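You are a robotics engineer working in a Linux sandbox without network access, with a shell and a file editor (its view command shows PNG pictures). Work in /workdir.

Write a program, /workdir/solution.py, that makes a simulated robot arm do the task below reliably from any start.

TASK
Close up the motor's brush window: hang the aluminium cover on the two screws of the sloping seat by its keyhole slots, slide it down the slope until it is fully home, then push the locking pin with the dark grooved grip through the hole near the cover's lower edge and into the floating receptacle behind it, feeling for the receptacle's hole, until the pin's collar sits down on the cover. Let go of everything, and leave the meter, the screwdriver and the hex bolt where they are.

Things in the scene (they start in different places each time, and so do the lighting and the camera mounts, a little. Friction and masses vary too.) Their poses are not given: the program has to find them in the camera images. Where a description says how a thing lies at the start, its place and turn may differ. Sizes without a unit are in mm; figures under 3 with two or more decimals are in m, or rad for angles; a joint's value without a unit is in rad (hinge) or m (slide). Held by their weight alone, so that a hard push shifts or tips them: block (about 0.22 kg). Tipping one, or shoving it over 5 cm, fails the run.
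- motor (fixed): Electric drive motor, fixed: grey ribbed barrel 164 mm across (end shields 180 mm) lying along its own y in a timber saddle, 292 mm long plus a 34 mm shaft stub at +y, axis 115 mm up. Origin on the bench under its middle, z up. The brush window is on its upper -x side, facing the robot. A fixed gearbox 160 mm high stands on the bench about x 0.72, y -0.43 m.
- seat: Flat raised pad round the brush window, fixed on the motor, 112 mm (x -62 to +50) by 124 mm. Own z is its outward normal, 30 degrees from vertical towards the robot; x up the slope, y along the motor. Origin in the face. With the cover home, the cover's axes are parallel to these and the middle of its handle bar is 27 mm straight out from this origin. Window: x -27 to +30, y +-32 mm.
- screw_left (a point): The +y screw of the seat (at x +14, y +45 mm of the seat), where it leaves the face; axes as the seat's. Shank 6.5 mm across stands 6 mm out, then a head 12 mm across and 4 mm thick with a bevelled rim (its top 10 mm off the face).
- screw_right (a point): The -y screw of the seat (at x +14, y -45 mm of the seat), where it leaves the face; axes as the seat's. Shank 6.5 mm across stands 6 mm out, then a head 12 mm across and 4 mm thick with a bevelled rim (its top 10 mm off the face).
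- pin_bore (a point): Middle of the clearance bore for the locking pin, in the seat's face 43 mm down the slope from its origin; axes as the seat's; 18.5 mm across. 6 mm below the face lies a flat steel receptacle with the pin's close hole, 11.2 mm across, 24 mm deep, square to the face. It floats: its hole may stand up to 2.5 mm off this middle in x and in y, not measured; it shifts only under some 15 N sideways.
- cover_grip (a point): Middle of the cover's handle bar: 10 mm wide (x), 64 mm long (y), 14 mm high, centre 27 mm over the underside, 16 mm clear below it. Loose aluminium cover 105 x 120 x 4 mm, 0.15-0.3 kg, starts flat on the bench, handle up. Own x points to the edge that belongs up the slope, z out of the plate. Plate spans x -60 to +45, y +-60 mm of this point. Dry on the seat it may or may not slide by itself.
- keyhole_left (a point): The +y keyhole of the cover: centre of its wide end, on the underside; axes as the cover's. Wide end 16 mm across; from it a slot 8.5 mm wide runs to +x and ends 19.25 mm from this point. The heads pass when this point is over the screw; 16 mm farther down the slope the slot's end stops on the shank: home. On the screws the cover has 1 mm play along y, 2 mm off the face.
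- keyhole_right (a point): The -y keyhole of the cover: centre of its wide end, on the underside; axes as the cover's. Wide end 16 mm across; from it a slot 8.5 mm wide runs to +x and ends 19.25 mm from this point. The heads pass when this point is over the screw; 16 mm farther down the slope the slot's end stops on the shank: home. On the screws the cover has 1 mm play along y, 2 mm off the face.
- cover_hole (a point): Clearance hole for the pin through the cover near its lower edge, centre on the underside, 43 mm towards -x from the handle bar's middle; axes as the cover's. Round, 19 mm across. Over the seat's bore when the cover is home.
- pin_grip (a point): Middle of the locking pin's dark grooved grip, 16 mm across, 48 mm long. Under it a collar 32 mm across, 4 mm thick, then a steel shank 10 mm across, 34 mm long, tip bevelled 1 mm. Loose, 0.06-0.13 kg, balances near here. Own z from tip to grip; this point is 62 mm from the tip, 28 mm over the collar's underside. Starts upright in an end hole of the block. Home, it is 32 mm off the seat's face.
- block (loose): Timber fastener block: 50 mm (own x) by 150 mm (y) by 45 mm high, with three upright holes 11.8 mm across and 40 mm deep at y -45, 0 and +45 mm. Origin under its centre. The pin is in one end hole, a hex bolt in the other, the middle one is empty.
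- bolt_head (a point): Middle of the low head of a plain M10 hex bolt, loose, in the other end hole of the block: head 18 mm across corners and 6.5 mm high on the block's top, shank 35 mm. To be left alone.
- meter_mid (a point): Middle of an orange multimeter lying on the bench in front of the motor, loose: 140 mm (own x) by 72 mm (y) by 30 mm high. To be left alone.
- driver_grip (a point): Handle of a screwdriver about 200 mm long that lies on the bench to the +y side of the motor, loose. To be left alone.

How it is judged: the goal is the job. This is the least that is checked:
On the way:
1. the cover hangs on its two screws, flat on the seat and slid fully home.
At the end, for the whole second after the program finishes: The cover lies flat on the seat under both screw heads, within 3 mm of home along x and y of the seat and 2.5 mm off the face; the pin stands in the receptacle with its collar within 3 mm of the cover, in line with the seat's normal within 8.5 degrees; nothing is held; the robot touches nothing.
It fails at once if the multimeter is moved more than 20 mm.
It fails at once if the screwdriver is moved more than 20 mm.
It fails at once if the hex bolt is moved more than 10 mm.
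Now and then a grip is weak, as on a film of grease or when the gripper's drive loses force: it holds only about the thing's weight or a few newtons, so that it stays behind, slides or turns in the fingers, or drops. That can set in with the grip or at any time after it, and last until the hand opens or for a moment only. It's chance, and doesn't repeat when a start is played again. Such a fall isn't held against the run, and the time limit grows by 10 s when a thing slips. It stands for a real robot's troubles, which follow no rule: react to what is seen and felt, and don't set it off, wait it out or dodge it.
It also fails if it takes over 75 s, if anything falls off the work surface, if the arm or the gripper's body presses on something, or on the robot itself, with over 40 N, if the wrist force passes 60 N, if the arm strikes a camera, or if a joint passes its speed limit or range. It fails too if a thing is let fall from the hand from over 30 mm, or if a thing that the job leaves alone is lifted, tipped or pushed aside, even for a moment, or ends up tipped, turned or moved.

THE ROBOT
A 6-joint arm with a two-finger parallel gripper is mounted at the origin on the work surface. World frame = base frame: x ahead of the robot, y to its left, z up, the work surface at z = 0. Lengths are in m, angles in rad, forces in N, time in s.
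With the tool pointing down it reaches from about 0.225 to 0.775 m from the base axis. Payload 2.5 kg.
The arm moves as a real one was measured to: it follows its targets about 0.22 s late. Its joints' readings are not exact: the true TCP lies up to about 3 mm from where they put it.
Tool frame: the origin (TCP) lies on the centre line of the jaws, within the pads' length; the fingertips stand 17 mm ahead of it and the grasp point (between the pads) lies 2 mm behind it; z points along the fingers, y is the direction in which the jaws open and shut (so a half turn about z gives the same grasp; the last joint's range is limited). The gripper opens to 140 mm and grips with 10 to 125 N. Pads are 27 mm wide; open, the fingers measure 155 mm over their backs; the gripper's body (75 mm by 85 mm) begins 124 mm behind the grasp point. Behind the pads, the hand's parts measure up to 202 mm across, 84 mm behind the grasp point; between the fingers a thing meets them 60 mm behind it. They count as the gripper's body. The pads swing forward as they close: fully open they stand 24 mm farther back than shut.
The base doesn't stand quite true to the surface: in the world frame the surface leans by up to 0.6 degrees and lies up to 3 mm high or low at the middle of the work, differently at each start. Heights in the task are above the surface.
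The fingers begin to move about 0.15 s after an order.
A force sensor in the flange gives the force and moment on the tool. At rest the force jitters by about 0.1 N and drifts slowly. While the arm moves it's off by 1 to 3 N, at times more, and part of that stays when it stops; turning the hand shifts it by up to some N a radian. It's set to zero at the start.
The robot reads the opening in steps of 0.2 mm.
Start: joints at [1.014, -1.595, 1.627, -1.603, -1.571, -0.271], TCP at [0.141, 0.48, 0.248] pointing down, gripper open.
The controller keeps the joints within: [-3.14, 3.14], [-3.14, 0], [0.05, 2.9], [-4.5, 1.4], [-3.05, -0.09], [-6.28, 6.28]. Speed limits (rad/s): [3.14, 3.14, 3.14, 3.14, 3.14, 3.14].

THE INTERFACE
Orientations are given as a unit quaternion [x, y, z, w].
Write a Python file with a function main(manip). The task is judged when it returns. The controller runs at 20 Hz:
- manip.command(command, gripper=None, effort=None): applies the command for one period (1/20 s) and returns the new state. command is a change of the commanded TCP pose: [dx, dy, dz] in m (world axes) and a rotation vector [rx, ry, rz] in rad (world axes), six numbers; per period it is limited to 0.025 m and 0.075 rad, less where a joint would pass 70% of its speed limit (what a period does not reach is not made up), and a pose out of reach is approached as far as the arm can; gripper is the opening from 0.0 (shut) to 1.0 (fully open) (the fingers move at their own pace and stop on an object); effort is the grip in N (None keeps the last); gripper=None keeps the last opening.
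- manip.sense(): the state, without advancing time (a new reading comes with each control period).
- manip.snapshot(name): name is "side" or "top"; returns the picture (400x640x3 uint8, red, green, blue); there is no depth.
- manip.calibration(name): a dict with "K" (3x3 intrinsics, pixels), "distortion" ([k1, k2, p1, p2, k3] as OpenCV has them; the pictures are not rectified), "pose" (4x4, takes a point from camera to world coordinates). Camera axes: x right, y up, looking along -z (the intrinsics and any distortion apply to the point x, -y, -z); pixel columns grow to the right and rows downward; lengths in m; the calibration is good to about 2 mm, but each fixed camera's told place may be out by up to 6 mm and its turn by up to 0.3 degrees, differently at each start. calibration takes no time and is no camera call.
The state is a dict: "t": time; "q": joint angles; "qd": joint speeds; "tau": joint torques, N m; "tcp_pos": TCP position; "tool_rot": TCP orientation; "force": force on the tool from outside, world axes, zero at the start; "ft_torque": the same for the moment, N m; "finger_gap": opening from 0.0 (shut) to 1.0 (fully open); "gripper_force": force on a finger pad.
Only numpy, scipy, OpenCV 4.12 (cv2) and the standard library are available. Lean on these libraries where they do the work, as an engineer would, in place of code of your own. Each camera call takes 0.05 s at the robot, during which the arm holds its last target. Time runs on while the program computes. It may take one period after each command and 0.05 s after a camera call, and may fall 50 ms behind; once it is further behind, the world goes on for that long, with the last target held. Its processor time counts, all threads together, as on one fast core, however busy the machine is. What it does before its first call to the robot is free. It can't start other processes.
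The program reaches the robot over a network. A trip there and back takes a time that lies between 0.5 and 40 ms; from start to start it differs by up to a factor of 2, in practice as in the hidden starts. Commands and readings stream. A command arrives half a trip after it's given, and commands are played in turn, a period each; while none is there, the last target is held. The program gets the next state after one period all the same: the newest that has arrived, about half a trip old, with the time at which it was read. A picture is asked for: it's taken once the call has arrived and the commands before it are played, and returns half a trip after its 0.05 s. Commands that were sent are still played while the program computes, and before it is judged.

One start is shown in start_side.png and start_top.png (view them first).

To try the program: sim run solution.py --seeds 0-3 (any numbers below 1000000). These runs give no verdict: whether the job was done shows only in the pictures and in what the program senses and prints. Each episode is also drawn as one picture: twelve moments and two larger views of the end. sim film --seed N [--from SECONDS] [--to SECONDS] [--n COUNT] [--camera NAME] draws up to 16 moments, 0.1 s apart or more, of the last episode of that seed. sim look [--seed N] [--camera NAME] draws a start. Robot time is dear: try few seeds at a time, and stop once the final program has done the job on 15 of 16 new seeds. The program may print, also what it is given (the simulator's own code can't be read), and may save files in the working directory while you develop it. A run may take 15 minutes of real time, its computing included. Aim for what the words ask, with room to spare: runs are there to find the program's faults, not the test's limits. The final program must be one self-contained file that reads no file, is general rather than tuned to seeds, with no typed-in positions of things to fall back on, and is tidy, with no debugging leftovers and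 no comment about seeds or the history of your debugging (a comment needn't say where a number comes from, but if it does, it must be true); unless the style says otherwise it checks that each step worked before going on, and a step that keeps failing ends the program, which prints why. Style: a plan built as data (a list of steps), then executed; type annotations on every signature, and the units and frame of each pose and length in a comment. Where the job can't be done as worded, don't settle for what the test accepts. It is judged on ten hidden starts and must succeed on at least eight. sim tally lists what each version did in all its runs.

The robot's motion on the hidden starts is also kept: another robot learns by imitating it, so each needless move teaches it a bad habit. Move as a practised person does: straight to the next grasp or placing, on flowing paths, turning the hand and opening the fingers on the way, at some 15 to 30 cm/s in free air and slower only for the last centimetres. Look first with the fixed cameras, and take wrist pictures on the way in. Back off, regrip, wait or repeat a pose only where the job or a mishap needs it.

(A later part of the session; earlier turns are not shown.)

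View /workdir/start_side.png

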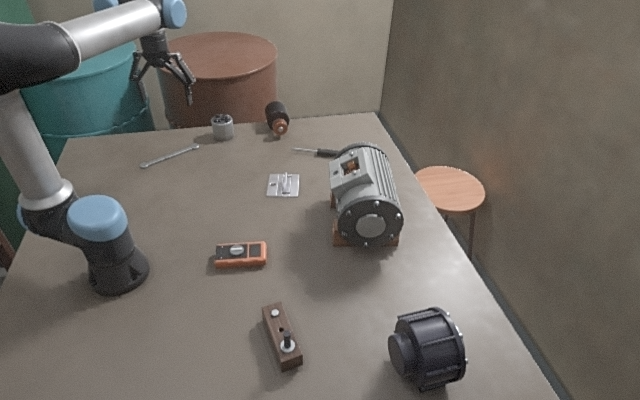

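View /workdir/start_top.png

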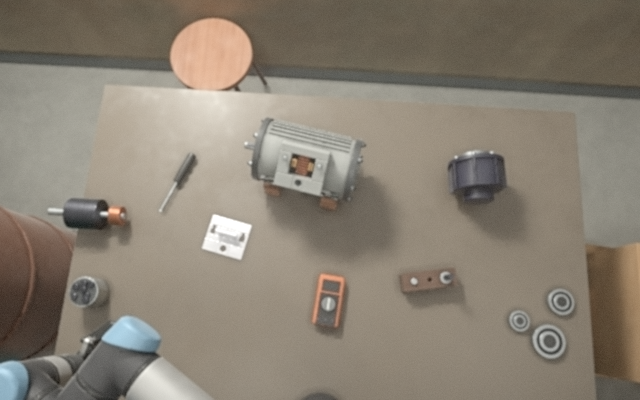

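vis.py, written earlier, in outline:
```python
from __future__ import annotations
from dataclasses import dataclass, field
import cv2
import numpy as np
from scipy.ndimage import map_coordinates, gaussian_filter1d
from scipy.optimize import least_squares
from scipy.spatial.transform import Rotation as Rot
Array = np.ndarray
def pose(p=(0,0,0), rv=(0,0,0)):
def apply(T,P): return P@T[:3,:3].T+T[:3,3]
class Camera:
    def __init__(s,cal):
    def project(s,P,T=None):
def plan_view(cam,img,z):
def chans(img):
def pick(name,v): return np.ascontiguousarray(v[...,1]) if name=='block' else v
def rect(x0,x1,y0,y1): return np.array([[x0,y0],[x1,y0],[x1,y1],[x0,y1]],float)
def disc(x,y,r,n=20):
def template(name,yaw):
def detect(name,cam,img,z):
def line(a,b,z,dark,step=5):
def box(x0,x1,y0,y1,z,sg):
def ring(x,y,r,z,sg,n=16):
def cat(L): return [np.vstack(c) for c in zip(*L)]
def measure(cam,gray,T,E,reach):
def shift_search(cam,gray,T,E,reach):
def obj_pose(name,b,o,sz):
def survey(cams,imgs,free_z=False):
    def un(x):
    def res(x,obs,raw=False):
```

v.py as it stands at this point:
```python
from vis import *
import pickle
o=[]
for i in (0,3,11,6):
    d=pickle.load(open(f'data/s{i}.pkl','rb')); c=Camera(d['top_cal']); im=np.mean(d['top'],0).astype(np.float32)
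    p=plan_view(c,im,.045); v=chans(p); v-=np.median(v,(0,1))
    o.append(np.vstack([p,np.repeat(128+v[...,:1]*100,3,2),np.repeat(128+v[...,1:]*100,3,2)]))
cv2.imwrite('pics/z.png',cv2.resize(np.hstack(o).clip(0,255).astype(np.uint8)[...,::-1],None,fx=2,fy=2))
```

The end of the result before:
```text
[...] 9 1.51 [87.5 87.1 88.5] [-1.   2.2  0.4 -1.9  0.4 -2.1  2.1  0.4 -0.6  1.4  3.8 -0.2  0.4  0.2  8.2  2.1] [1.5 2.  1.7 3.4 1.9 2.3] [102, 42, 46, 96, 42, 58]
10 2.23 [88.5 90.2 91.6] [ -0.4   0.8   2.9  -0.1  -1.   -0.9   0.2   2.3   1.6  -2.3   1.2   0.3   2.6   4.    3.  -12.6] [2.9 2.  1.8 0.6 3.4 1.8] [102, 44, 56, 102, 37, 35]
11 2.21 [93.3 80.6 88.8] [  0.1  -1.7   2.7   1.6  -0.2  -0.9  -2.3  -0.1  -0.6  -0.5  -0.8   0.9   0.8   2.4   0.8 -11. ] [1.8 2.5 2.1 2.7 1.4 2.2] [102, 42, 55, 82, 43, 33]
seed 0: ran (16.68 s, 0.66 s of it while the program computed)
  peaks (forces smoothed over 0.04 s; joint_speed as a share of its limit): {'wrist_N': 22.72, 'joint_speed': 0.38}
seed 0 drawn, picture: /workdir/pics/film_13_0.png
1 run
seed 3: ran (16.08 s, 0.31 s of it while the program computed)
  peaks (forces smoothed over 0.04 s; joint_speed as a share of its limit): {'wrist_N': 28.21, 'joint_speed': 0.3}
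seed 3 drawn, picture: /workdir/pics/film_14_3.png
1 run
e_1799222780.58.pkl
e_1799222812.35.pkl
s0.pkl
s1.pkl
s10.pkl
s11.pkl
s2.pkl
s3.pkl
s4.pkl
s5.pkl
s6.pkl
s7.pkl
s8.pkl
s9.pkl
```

```bash
cd /workdir; cat > v.py <<'E'
from vis import *
import pickle,glob
np.set_printoptions(precision=2,suppress=True,linewidth=200)
rows=[]
for f in sorted(glob.glob('data/e_*')):
    d=pickle.load(open(f,'rb')); S=d['O']['seat']; Si=np.linalg.inv(S)
    cams=[Camera(c) for c in d['cals']]
    for c,T in zip(cams,d['camT']): c.T=T
    L=d['log']; last=None
    for i,l in enumerate(L):
        if l['tag'] in('close','hold','back') or i%8==0 or (l['tag']=='down' and L[i+8]['tag']!='down') or l['tag']=='carry' and L[i+14]['tag']=='down':
          if f==sorted(glob.glob('data/e_*'))[0] or l['tag'] in('down','hold','back'):
            print(l['tag'],'%.2f'%l['t'],apply(Si,l['cp'])*1e3,apply(Si,l['tcp_pos'])*1e3,'F',l['force']@S[:3,:3],'M',l['ft_torque']@S[:3,:3],'%.1f %.1f'%(l['finger_gap']*140,l['gripper_force']))
    for ci,n in enumerate(('top','side')):
        row=[]
        for p in [d['pics'][k] for k in(0,1,2,4)]:
            T=pose(p['st']['tcp_pos'])@pose(rv=Rot.from_quat(p['st']['tool_rot']).as_rotvec())@np.array([[0,1,0,0],[1,0,0,0],[0,0,-1,.03],[0,0,0,1]])
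            row.append(draw(cams[ci],p[n],T,'cover',r=48,s=5))
        rows.append(np.hstack(row))
cv2.imwrite('pics/z.png',np.vstack(rows)[...,::-1])
E
python3 v.py
```

View /workdir/pics/z.png

View /workdir/pics/film_13_0.png

```text
reach 0.96 [-492.66  317.28  329.08] [-492.98  317.83  329.33] F [0.04 0.05 0.34] M [ 0.01  0.   -0.  ] 140.0 0.0
reach 1.36 [-466.3   272.76  309.41] [-484.61  304.01  323.14] F [-1.47  1.74 -0.04] M [ 0.09  0.08 -0.05] 71.8 0.0
reach 1.76 [-413.96  184.3   270.23] [-442.34  235.31  292.58] F [-1.17  0.86 -0.51] M [ 0.03  0.02 -0.02] 49.0 0.0
reach 2.16 [-361.81   95.33  230.  ] [-389.99  147.23  252.95] F [-1.46  0.49  0.14] M [ 0.01  0.02 -0.01] 49.0 0.0
reach 2.56 [-310.88    6.52  187.9 ] [-338.57   58.75  211.79] F [-1.33  0.23  1.2 ] M [0.   0.06 0.  ] 49.0 0.0
reach 2.96 [-262.3   -81.88  142.34] [-288.81  -29.3   168.4 ] F [-2.58 -0.1   1.89] M [-0.    0.11  0.01] 49.0 0.0
reach 3.36 [-218.32 -169.18   90.5 ] [-242.02 -117.22  120.85] F [-3.69 -1.7   1.63] M [-0.03  0.15  0.02] 49.0 0.0
reach 3.76 [-185.11 -252.46   26.01] [-201.74 -203.68   64.92] F [-2.94 -1.03  2.72] M [-0.04  0.15  0.02] 49.0 0.0
reach 4.16 [-185.63 -309.76  -58.55] [-179.87 -281.11   -9.35] F [-3.24 -2.92  1.91] M [-0.08  0.12  0.04] 49.0 0.0
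reach 4.56 [-199.49 -314.29  -88.98] [-194.21 -312.21  -77.14] F [-4.17 -0.51  1.1 ] M [-0.06  0.13  0.04] 49.0 0.0
close 4.86 [-199.49 -314.29  -88.98] [-199.08 -314.12  -88.01] F [-4.04 -1.44  2.08] M [-0.04  0.15  0.04] 49.0 0.0
close 4.91 [-199.49 -314.29  -88.98] [-199.23 -314.18  -88.36] F [-3.83 -1.21  1.91] M [-0.04  0.15  0.02] 49.0 0.0
close 4.96 [-199.49 -314.29  -88.98] [-199.32 -314.22  -88.58] F [-4.17 -1.08  2.18] M [-0.04  0.17  0.03] 49.0 0.0
close 5.01 [-199.49 -314.29  -88.98] [-199.38 -314.24  -88.73] F [-4.17 -1.27  2.04] M [-0.04  0.16  0.03] 43.1 0.0
close 5.06 [-199.49 -314.29  -88.98] [-199.42 -314.26  -88.82] F [-4.16 -1.2   2.03] M [-0.03  0.15  0.02] 30.8 0.0
close 5.11 [-199.49 -314.29  -88.98] [-199.44 -314.27  -88.88] F [-4.07 -1.42  2.51] M [-0.04  0.16  0.04] 18.3 0.0
close 5.16 [-199.49 -314.29  -88.98] [-199.29 -314.38  -88.81] F [ 0.16 -3.62  4.57] M [-0.33 -0.51  0.2 ] 7.0 55.9
close 5.21 [-199.49 -314.29  -88.98] [-199.08 -314.45  -88.79] F [-2.16 -1.43  7.07] M [-0.02  0.34  0.02] 7.0 61.2
close 5.26 [-199.49 -314.29  -88.98] [-199.08 -314.46  -88.79] F [-2.02 -1.41  7.53] M [0.   0.38 0.01] 7.0 61.2
close 5.31 [-199.49 -314.29  -88.98] [-199.08 -314.46  -88.79] F [-2.16 -1.34  7.52] M [ 0.01  0.41 -0.01] 7.0 61.2
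close 5.36 [-199.49 -314.29  -88.98] [-199.07 -314.46  -88.79] F [-1.97 -1.26  8.  ] M [ 0.03  0.42 -0.  ] 7.0 61.2
close 5.41 [-199.49 -314.29  -88.98] [-199.07 -314.46  -88.79] F [-2.09 -1.16  7.86] M [ 0.03  0.43 -0.01] 7.0 61.2
close 5.46 [-199.49 -314.29  -88.98] [-199.08 -314.46  -88.79] F [-2.09 -1.56  7.87] M [ 0.04  0.44 -0.01] 7.0 61.2
close 5.51 [-199.49 -314.29  -88.98] [-199.07 -314.46  -88.78] F [-2.01 -1.25  8.01] M [ 0.04  0.43 -0.02] 7.0 61.2
close 5.56 [-199.49 -314.29  -88.98] [-199.08 -314.46  -88.79] F [-1.92 -1.3   7.87] M [ 0.03  0.45 -0.02] 7.0 61.2
close 5.61 [-199.49 -314.29  -88.98] [-199.08 -314.46  -88.79] F [-1.91 -1.15  7.98] M [ 0.04  0.44 -0.01] 7.0 61.2
close 5.66 [-199.49 -314.29  -88.98] [-199.08 -314.46  -88.79] F [-1.89 -1.2   7.72] M [ 0.04  0.44 -0.01] 7.0 61.2
close 5.71 [-199.49 -314.29  -88.98] [-199.08 -314.46  -88.79] F [-1.94 -1.28  7.95] M [ 0.04  0.45 -0.02] 7.0 61.2
close 5.76 [-199.49 -314.29  -88.98] [-199.07 -314.46  -88.79] F [-2.03 -1.26  7.79] M [ 0.04  0.44 -0.01] 7.0 61.2
close 5.81 [-199.49 -314.29  -88.98] [-199.08 -314.46  -88.79] F [-2.13 -0.89  7.78] M [ 0.04  0.44 -0.01] 7.0 61.2
lift 6.29 [-184.12 -314.23  -62.48] [-196.59 -314.12  -83.43] F [-5.81 -1.59 -0.55] M [-0.02  0.14  0.01] 7.0 60.4
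lift 6.69 [-159.66 -314.15  -20.31] [-170.28 -314.37  -39.27] F [-4.1  -0.71 -0.31] M [-0.02  0.13  0.02] 7.0 60.4
carry 7.22 [-159.   -314.14  -19.17] [-159.69 -314.08  -20.14] F [-5.51 -0.94 -0.22] M [-0.03  0.15  0.02] 7.0 60.4
carry 7.62 [-130.27 -302.85   26.35] [-150.86 -312.46   -5.4 ] F [-6.55 -1.33 -1.69] M [-0.09  0.13  0.04] 7.0 60.4
carry 8.03 [ -76.65 -233.76   91.01] [-105.99 -277.13   56.08] F [-5.43 -1.5  -1.15] M [-0.13  0.25  0.07] 7.0 60.4
carry 8.43 [ -31.72 -137.61  120.86] [ -56.43 -194.88  104.66] F [-3.27 -1.32 -0.87] M [-0.1   0.77  0.06] 7.0 60.4
carry 8.82 [  5.09 -35.32 108.84] [-14.93 -95.51 118.85] F [-3.17  0.07 -3.11] M [-0.01  1.3   0.01] 7.0 60.5
carry 9.22 [15.98 -0.06 57.77] [ 12.16 -13.95  83.32] F [-2.12  0.37 -2.62] M [0.16 1.37 0.01] 7.0 60.4
carry 9.38 [16. -0. 55.] [14.52 -4.29 66.54] F [-1.43  0.43 -3.  ] M [0.08 1.39 0.  ] 7.0 60.4
carry 9.43 [16. -0. 55.] [14.83 -2.82 62.78] F [-1.65  0.06 -2.48] M [0.04 1.41 0.01] 7.0 60.4
carry 9.47 [16. -0. 55.] [15.03 -1.84 60.06] F [-1.   -0.17 -3.13] M [ 0.03  1.38 -0.  ] 7.0 60.4
carry 9.53 [16. -0. 55.] [15.2  -1.2  58.19] F [-1.42  0.11 -3.2 ] M [0.02 1.39 0.01] 7.0 60.4
carry 9.57 [16. -0. 55.] [15.35 -0.77 57.03] F [-1.64 -0.04 -2.61] M [0.02 1.41 0.  ] 7.0 60.4
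carry 9.62 [16. -0. 55.] [15.42 -0.5  56.17] F [-1.14  0.09 -2.32] M [0.   1.4  0.01] 7.0 60.4
carry 9.68 [16. -0. 55.] [15.48 -0.33 55.64] F [-1.48 -0.85 -2.11] M [-0.01  1.41  0.02] 7.0 60.4
carry 9.72 [16. -0. 55.] [15.52 -0.21 55.29] F [-1.74 -0.58 -2.51] M [-0.02  1.4   0.01] 7.0 60.4
carry 9.78 [16. -0. 55.] [15.55 -0.14 55.08] F [-1.54 -0.7  -2.2 ] M [-0.02  1.4   0.01] 7.0 60.4
carry 9.82 [16. -0. 55.] [15.56 -0.09 54.93] F [-1.32 -0.63 -2.5 ] M [-0.01  1.4   0.01] 7.0 60.4
carry 9.88 [16. -0. 55.] [15.58 -0.06 54.85] F [-1.45 -0.42 -2.24] M [-0.01  1.39  0.01] 7.0 60.4
carry 9.93 [16. -0. 55.] [15.59 -0.04 54.79] F [-1.09 -0.5  -2.35] M [-0.01  1.4   0.01] 7.0 60.4
carry 9.97 [16. -0. 55.] [15.59 -0.03 54.75] F [-1.41 -0.67 -1.97] M [-0.01  1.39  0.01] 7.0 60.4
carry 10.03 [16. -0. 55.] [15.6  -0.02 54.73] F [-1.56 -0.6  -2.37] M [-0.02  1.4   0.01] 7.0 60.4
down 10.68 [16.   0.  51.8] [15.62 -0.03 53.26] F [-0.96 -0.1  -2.13] M [-0.01  1.39 -0.  ] 7.0 60.4
down 11.08 [16.   0.  48.6] [15.61 -0.01 50.15] F [-1.77 -0.22 -2.72] M [0.01 1.41 0.01] 7.0 60.4
down 11.48 [16.   0.  45.4] [15.6  -0.01 46.95] F [-2.18  0.06 -2.71] M [-0.    1.41  0.01] 7.0 60.4
down 11.88 [16.   0.  42.2] [15.61 -0.01 43.75] F [-1.51 -0.08 -2.63] M [-0.    1.39 -0.  ] 7.0 60.4
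down 12.28 [16.  0. 39.] [15.66  0.14 40.61] F [-1.48  1.38 -2.18] M [0.42 1.3  0.02] 7.0 60.5
down 12.68 [16.   0.  35.8] [15.69  0.23 37.45] F [-1.05  1.7  -2.19] M [0.54 1.23 0.03] 7.0 60.5
down 12.88 [16.   0.  34.2] [15.68  0.2  35.83] F [-0.89  1.57 -1.91] M [0.43 1.25 0.01] 7.0 60.5
down 12.93 [16.   0.  33.8] [15.66  0.17 35.42] F [-1.13  0.95 -2.13] M [0.28 1.28 0.01] 7.0 60.5
down 12.98 [16.   0.  33.4] [15.63  0.06 34.99] F [-1.21 -0.14 -2.22] M [-0.01  1.4  -0.  ] 7.0 60.4
down 13.03 [16.  0. 33.] [15.59  0.01 34.56] F [-1.1   0.02 -2.32] M [ 0.    1.39 -0.  ] 7.0 60.4
down 13.08 [16.   0.  32.6] [15.6  -0.   34.16] F [-0.8   0.3  -2.15] M [0.   1.38 0.01] 7.0 60.4
down 13.13 [16.   0.  32.2] [15.6  -0.01 33.76] F [-1.21  0.14 -1.94] M [0.01 1.39 0.  ] 7.0 60.4
down 13.18 [16.   0.  31.8] [15.59 -0.01 33.35] F [-1.31  0.17 -1.99] M [-0.01  1.38 -0.  ] 7.0 60.5
down 13.23 [16.   0.  31.4] [15.69  0.01 33.05] F [-2.13 -0.18  3.05] M [0.06 1.66 0.01] 7.0 61.0
hold 13.28 [16.   0.  31.4] [15.99  0.08 33.  ] F [-3.44 -0.96  8.9 ] M [-0.03  2.07  0.01] 7.0 61.6
hold 13.33 [16.   0.  31.4] [16.25  0.13 32.94] F [-4.6  -0.86 13.62] M [-0.08  2.37  0.01] 7.0 62.1
hold 13.38 [16.   0.  31.4] [16.47  0.16 32.91] F [-4.96 -0.82 16.3 ] M [-0.11  2.55  0.01] 7.0 62.4
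hold 13.43 [16.   0.  31.4] [16.63  0.19 32.88] F [-5.64 -0.78 18.84] M [-0.13  2.68  0.01] 7.0 62.6
hold 13.48 [16.   0.  31.4] [16.73  0.21 32.87] F [-5.99 -0.72 19.87] M [-0.15  2.76  0.01] 7.0 62.7
hold 13.53 [16.   0.  31.4] [16.81  0.22 32.86] F [-5.95 -0.68 20.48] M [-0.16  2.81  0.01] 7.0 62.8
hold 13.58 [16.   0.  31.4] [16.85  0.23 32.85] F [-5.92 -0.81 21.16] M [-0.19  2.83  0.01] 7.0 62.9
hold 13.63 [16.   0.  31.4] [16.88  0.23 32.84] F [-5.95 -1.   21.42] M [-0.2   2.85  0.02] 7.0 62.9
hold 13.68 [16.   0.  31.4] [16.91  0.23 32.84] F [-5.92 -0.86 21.52] M [-0.21  2.87  0.02] 7.0 62.9
hold 13.73 [16.   0.  31.4] [16.92  0.23 32.84] F [-5.78 -0.95 21.7 ] M [-0.22  2.87  0.01] 7.0 62.9
hold 13.78 [16.   0.  31.4] [16.93  0.23 32.84] F [-6.01 -0.87 21.79] M [-0.22  2.88  0.02] 7.0 62.9
hold 13.83 [16.   0.  31.4] [16.94  0.23 32.84] F [-6.28 -1.19 21.94] M [-0.24  2.9   0.01] 7.0 62.9
hold 13.88 [16.   0.  31.4] [16.94  0.22 32.84] F [-6.1  -1.16 21.61] M [-0.25  2.91  0.01] 7.0 62.9
hold 13.93 [16.   0.  31.4] [16.94  0.22 32.84] F [-6.   -0.9  22.14] M [-0.25  2.92  0.01] 7.0 63.0
hold 13.98 [16.   0.  31.4] [16.94  0.22 32.84] F [-6.07 -1.21 22.06] M [-0.26  2.93  0.01] 7.0 63.0
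back 14.17 [16.   0.  31.6] [16.94  0.21 32.83] F [-6.24 -1.12 22.17] M [-0.28  2.93  0.02] 7.0 63.0
back 14.22 [16.   0.  31.8] [16.94  0.22 32.84] F [-6.04 -1.35 21.82] M [-0.28  2.88  0.01] 7.0 62.9
back 14.27 [16.  0. 32.] [16.93  0.22 32.85] F [-5.6  -1.37 20.58] M [-0.23  2.69  0.01] 7.0 62.8
back 14.32 [16.   0.  32.2] [16.92  0.22 32.87] F [-4.48 -0.77 18.29] M [-0.14  2.34  0.01] 7.0 62.6
back 14.37 [16.   0.  32.4] [16.9   0.22 32.9 ] F [-3.23 -0.48 15.51] M [-0.03  1.92  0.02] 7.0 62.3
back 14.42 [16.   0.  32.6] [16.89  0.22 32.93] F [-1.53  0.17 12.39] M [0.1  1.42 0.02] 7.0 62.0
back 14.47 [16.   0.  32.8] [16.87  0.23 32.96] F [0.07 0.19 8.89] M [0.25 0.89 0.02] 7.0 61.6
back 14.52 [16.  0. 33.] [16.78  0.23 32.98] F [-0.4   0.27  7.65] M [0.22 0.94 0.01] 7.0 61.5
back 14.57 [16.   0.  33.2] [16.63  0.2  33.01] F [-0.41 -0.09  6.2 ] M [0.19 1.02 0.01] 7.0 61.3
back 14.62 [16.   0.  33.4] [16.47  0.17 33.05] F [-0.71 -0.11  4.35] M [0.17 1.11 0.01] 7.0 61.1
back 14.67 [16.   0.  33.6] [16.29  0.14 33.07] F [-0.94 -0.05  2.67] M [ 0.17  1.19 -0.  ] 7.0 61.0
back 14.72 [16.   0.  33.8] [16.12  0.11 33.11] F [-1.31 -0.1   0.99] M [0.16 1.28 0.  ] 7.0 60.8
back 14.77 [16.  0. 34.] [15.95  0.08 33.13] F [-1.31  0.24 -0.46] M [ 0.15  1.3  -0.01] 7.0 60.7
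back 14.82 [16.   0.  34.2] [15.82  0.07 33.21] F [-1.61  0.03 -1.28] M [ 0.12  1.34 -0.  ] 7.0 60.6
back 14.87 [16.   0.  34.4] [15.73  0.03 33.31] F [-1.85  0.06 -2.23] M [0.04 1.38 0.  ] 7.0 60.5
back 14.92 [16.   0.  34.4] [15.64  0.   33.42] F [-1.5  -0.27 -2.98] M [-0.01  1.41 -0.  ] 7.0 60.5
back 14.97 [16.   0.  34.4] [15.6  -0.01 33.57] F [-1.61 -0.1  -2.48] M [ 0.   1.4 -0. ] 7.0 60.5
back 15.02 [16.   0.  34.4] [15.6  -0.   33.73] F [-1.87 -0.13 -2.58] M [-0.    1.4   0.01] 7.0 60.5
back 15.07 [16.   0.  34.4] [15.61 -0.01 33.85] F [-1.74  0.04 -2.58] M [-0.    1.4   0.01] 7.0 60.5
back 15.12 [16.   0.  34.4] [15.6  -0.01 33.93] F [-1.66 -0.1  -2.6 ] M [-0.01  1.4   0.01] 7.0 60.5
back 15.17 [16.   0.  34.4] [15.61 -0.   33.99] F [-1.85 -0.12 -2.32] M [-0.02  1.41  0.01] 7.0 60.5
back 15.22 [16.   0.  34.4] [15.6  -0.01 34.03] F [-1.66 -0.14 -2.57] M [-0.01  1.41  0.01] 7.0 60.5
back 15.27 [16.   0.  34.4] [15.6  -0.01 34.05] F [-1.52 -0.21 -2.45] M [-0.01  1.41  0.  ] 7.0 60.5
back 15.32 [16.   0.  34.4] [15.6  -0.   34.07] F [-1.45 -0.26 -2.48] M [-0.    1.41  0.  ] 7.0 60.5
back 15.37 [16.   0.  34.4] [15.59 -0.   34.07] F [-1.87 -0.03 -2.56] M [0.   1.4  0.01] 7.0 60.5
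down 9.93 [16.   0.  54.2] [15.58  0.03 54.68] F [-2.45 -0.22 -1.36] M [0.02 1.47 0.02] 6.7 60.3
down 10.33 [16.  0. 51.] [15.59  0.03 52.51] F [-2.32 -0.11 -1.95] M [0.01 1.47 0.01] 6.7 60.3
down 10.73 [16.   0.  47.8] [15.58  0.03 49.35] F [-2.18 -0.02 -2.41] M [0.01 1.47 0.01] 6.7 60.3
down 11.13 [16.   0.  44.6] [15.58  0.04 46.15] F [-1.83  0.19 -2.11] M [0.02 1.46 0.01] 6.7 60.3
down 11.53 [16.   0.  41.4] [15.58  0.04 42.94] F [-2.68  0.34 -1.9 ] M [0.02 1.47 0.02] 6.7 60.3
down 11.93 [16.   0.  38.2] [15.57  0.04 39.75] F [-1.9   0.3  -2.43] M [0.01 1.47 0.01] 6.7 60.3
down 12.28 [16.   0.  35.4] [15.57  0.04 36.94] F [-1.98  0.06 -1.95] M [0.01 1.46 0.01] 6.7 60.3
down 12.33 [16.  0. 35.] [15.58  0.04 36.55] F [-1.96 -0.07 -2.18] M [0.01 1.47 0.01] 6.7 60.3
down 12.38 [16.   0.  34.6] [15.57  0.04 36.15] F [-2.    0.08 -1.73] M [0.02 1.47 0.01] 6.7 60.3
down 12.43 [16.   0.  34.2] [15.58  0.04 35.75] F [-2.2   0.03 -1.96] M [0.01 1.46 0.02] 6.7 60.3
down 12.48 [16.   0.  33.8] [15.57  0.04 35.34] F [-2.3   0.19 -2.02] M [0.01 1.46 0.02] 6.7 60.3
down 12.53 [16.   0.  33.4] [15.57  0.04 34.95] F [-2.41  0.42 -1.78] M [0.02 1.47 0.02] 6.7 60.3
down 12.58 [16.  0. 33.] [15.58  0.04 34.55] F [-2.47  0.32 -1.4 ] M [0.02 1.5  0.01] 6.7 60.4
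down 12.63 [16.   0.  32.6] [15.73  0.01 34.31] F [-3.65  0.59  6.55] M [0.14 1.92 0.02] 6.7 61.2
hold 12.68 [16.   0.  32.6] [16.04 -0.04 34.25] F [-5.17  0.49 12.28] M [0.23 2.37 0.01] 6.7 61.8
hold 12.73 [16.   0.  32.6] [16.32 -0.08 34.2 ] F [-6.38  0.55 17.63] M [0.28 2.75 0.  ] 6.7 62.3
hold 12.78 [16.   0.  32.6] [16.54 -0.11 34.16] F [-7.16  0.7  21.27] M [0.33 3.   0.01] 6.7 62.7
hold 12.83 [16.   0.  32.6] [16.71 -0.14 34.14] F [-7.55  0.69 23.75] M [0.36 3.15 0.01] 6.7 62.9
hold 12.88 [16.   0.  32.6] [16.82 -0.16 34.12] F [-7.92  1.08 24.87] M [0.38 3.26 0.  ] 6.7 63.0
hold 12.93 [16.   0.  32.6] [16.9  -0.17 34.11] F [-7.99  1.22 25.75] M [0.39 3.33 0.  ] 6.7 63.1
hold 12.98 [16.   0.  32.6] [16.95 -0.17 34.1 ] F [-8.04  1.08 26.41] M [0.42 3.38 0.  ] 6.7 63.2
hold 13.03 [16.   0.  32.6] [16.98 -0.17 34.1 ] F [-8.22  1.13 26.77] M [0.43 3.39 0.  ] 6.7 63.2
hold 13.08 [16.   0.  32.6] [17.01 -0.16 34.1 ] F [-8.39  1.28 27.02] M [0.46 3.42 0.  ] 6.7 63.3
hold 13.13 [16.   0.  32.6] [17.02 -0.15 34.09] F [-8.26  1.19 27.31] M [0.46 3.43 0.01] 6.7 63.3
hold 13.18 [16.   0.  32.6] [17.03 -0.16 34.09] F [-8.28  1.24 27.43] M [ 0.47  3.43 -0.  ] 6.7 63.3
hold 13.23 [16.   0.  32.6] [17.04 -0.15 34.09] F [-8.45  1.24 27.31] M [0.48 3.44 0.  ] 6.7 63.3
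hold 13.28 [16.   0.  32.6] [17.04 -0.16 34.09] F [-8.4   1.08 27.66] M [ 0.48  3.45 -0.  ] 6.7 63.3
hold 13.33 [16.   0.  32.6] [17.04 -0.16 34.09] F [-8.71  1.31 27.59] M [ 0.47  3.46 -0.  ] 6.7 63.3
hold 13.38 [16.   0.  32.6] [17.05 -0.15 34.09] F [-8.5   1.2  27.63] M [ 0.47  3.46 -0.01] 6.7 63.3
back 13.57 [16.   0.  32.8] [17.04 -0.15 34.09] F [-8.65  1.46 27.76] M [0.48 3.48 0.  ] 6.7 63.3
back 13.62 [16.  0. 33.] [17.05 -0.16 34.09] F [-8.44  1.24 27.36] M [ 0.47  3.42 -0.01] 6.7 63.3
back 13.67 [16.   0.  33.2] [17.03 -0.17 34.11] F [-7.59  1.32 25.57] M [0.4  3.18 0.  ] 6.7 63.1
back 13.72 [16.   0.  33.4] [17.02 -0.19 34.13] F [-6.68  0.75 22.91] M [0.3 2.8 0. ] 6.7 62.9
back 13.77 [16.   0.  33.6] [17.   -0.21 34.16] F [-5.25  0.15 19.9 ] M [0.17 2.3  0.02] 6.7 62.5
back 13.82 [16.   0.  33.8] [16.98 -0.23 34.18] F [-3.08 -0.26 16.16] M [0.02 1.73 0.01] 6.7 62.1
back 13.87 [16.  0. 34.] [16.96 -0.23 34.21] F [-1.58 -0.36 11.99] M [-0.1   1.1   0.01] 6.7 61.7
back 13.92 [16.   0.  34.2] [16.92 -0.22 34.25] F [-0.45 -0.38  9.08] M [-0.12  0.77  0.02] 6.7 61.4
back 13.97 [16.   0.  34.4] [16.79 -0.18 34.26] F [-0.71 -0.28  7.56] M [-0.06  0.85  0.01] 6.7 61.3
back 14.02 [16.   0.  34.6] [16.62 -0.14 34.3 ] F [-0.8   0.05  5.9 ] M [-0.01  0.94  0.01] 6.7 61.1
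back 14.07 [16.   0.  34.8] [16.42 -0.09 34.32] F [-1.53  0.34  4.18] M [0.02 1.04 0.01] 6.7 60.9
back 14.12 [16.  0. 35.] [16.22 -0.05 34.35] F [-1.63  0.58  2.15] M [0.05 1.14 0.  ] 6.7 60.7
back 14.17 [16.   0.  35.2] [16.02 -0.01 34.37] F [-2.07  0.63  0.58] M [0.08 1.24 0.01] 6.7 60.6
back 14.22 [16.   0.  35.4] [15.85  0.02 34.42] F [-2.13  0.72 -0.58] M [0.08 1.34 0.01] 6.7 60.5
back 14.27 [16.   0.  35.6] [15.73  0.04 34.51] F [-2.41  0.69 -1.34] M [ 0.06  1.4  -0.  ] 6.7 60.4
back 14.32 [16.   0.  35.6] [15.64  0.04 34.63] F [-2.24  0.27 -2.05] M [0.02 1.47 0.01] 6.7 60.3
back 14.37 [16.   0.  35.6] [15.59  0.04 34.78] F [-2.01  0.37 -2.3 ] M [0.01 1.47 0.02] 6.7 60.3
back 14.42 [16.   0.  35.6] [15.59  0.04 34.93] F [-2.06  0.09 -2.03] M [0.   1.47 0.02] 6.7 60.3
back 14.47 [16.   0.  35.6] [15.59  0.04 35.04] F [-2.18  0.21 -2.21] M [0.01 1.47 0.01] 6.7 60.3
back 14.52 [16.   0.  35.6] [15.58  0.04 35.12] F [-2.28  0.15 -2.18] M [0.02 1.47 0.02] 6.7 60.3
back 14.57 [16.   0.  35.6] [15.58  0.04 35.18] F [-2.37  0.32 -2.43] M [0.01 1.47 0.01] 6.7 60.3
back 14.62 [16.   0.  35.6] [15.58  0.04 35.22] F [-2.22  0.37 -2.28] M [0.01 1.47 0.01] 6.7 60.3
back 14.67 [16.   0.  35.6] [15.57  0.04 35.24] F [-2.34  0.48 -2.31] M [0.01 1.47 0.02] 6.7 60.3
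back 14.72 [16.   0.  35.6] [15.58  0.04 35.26] F [-2.5   0.55 -2.13] M [0.02 1.47 0.01] 6.7 60.3
back 14.77 [16.   0.  35.6] [15.58  0.05 35.27] F [-2.76  0.24 -2.16] M [0.02 1.48 0.01] 6.7 60.3
```

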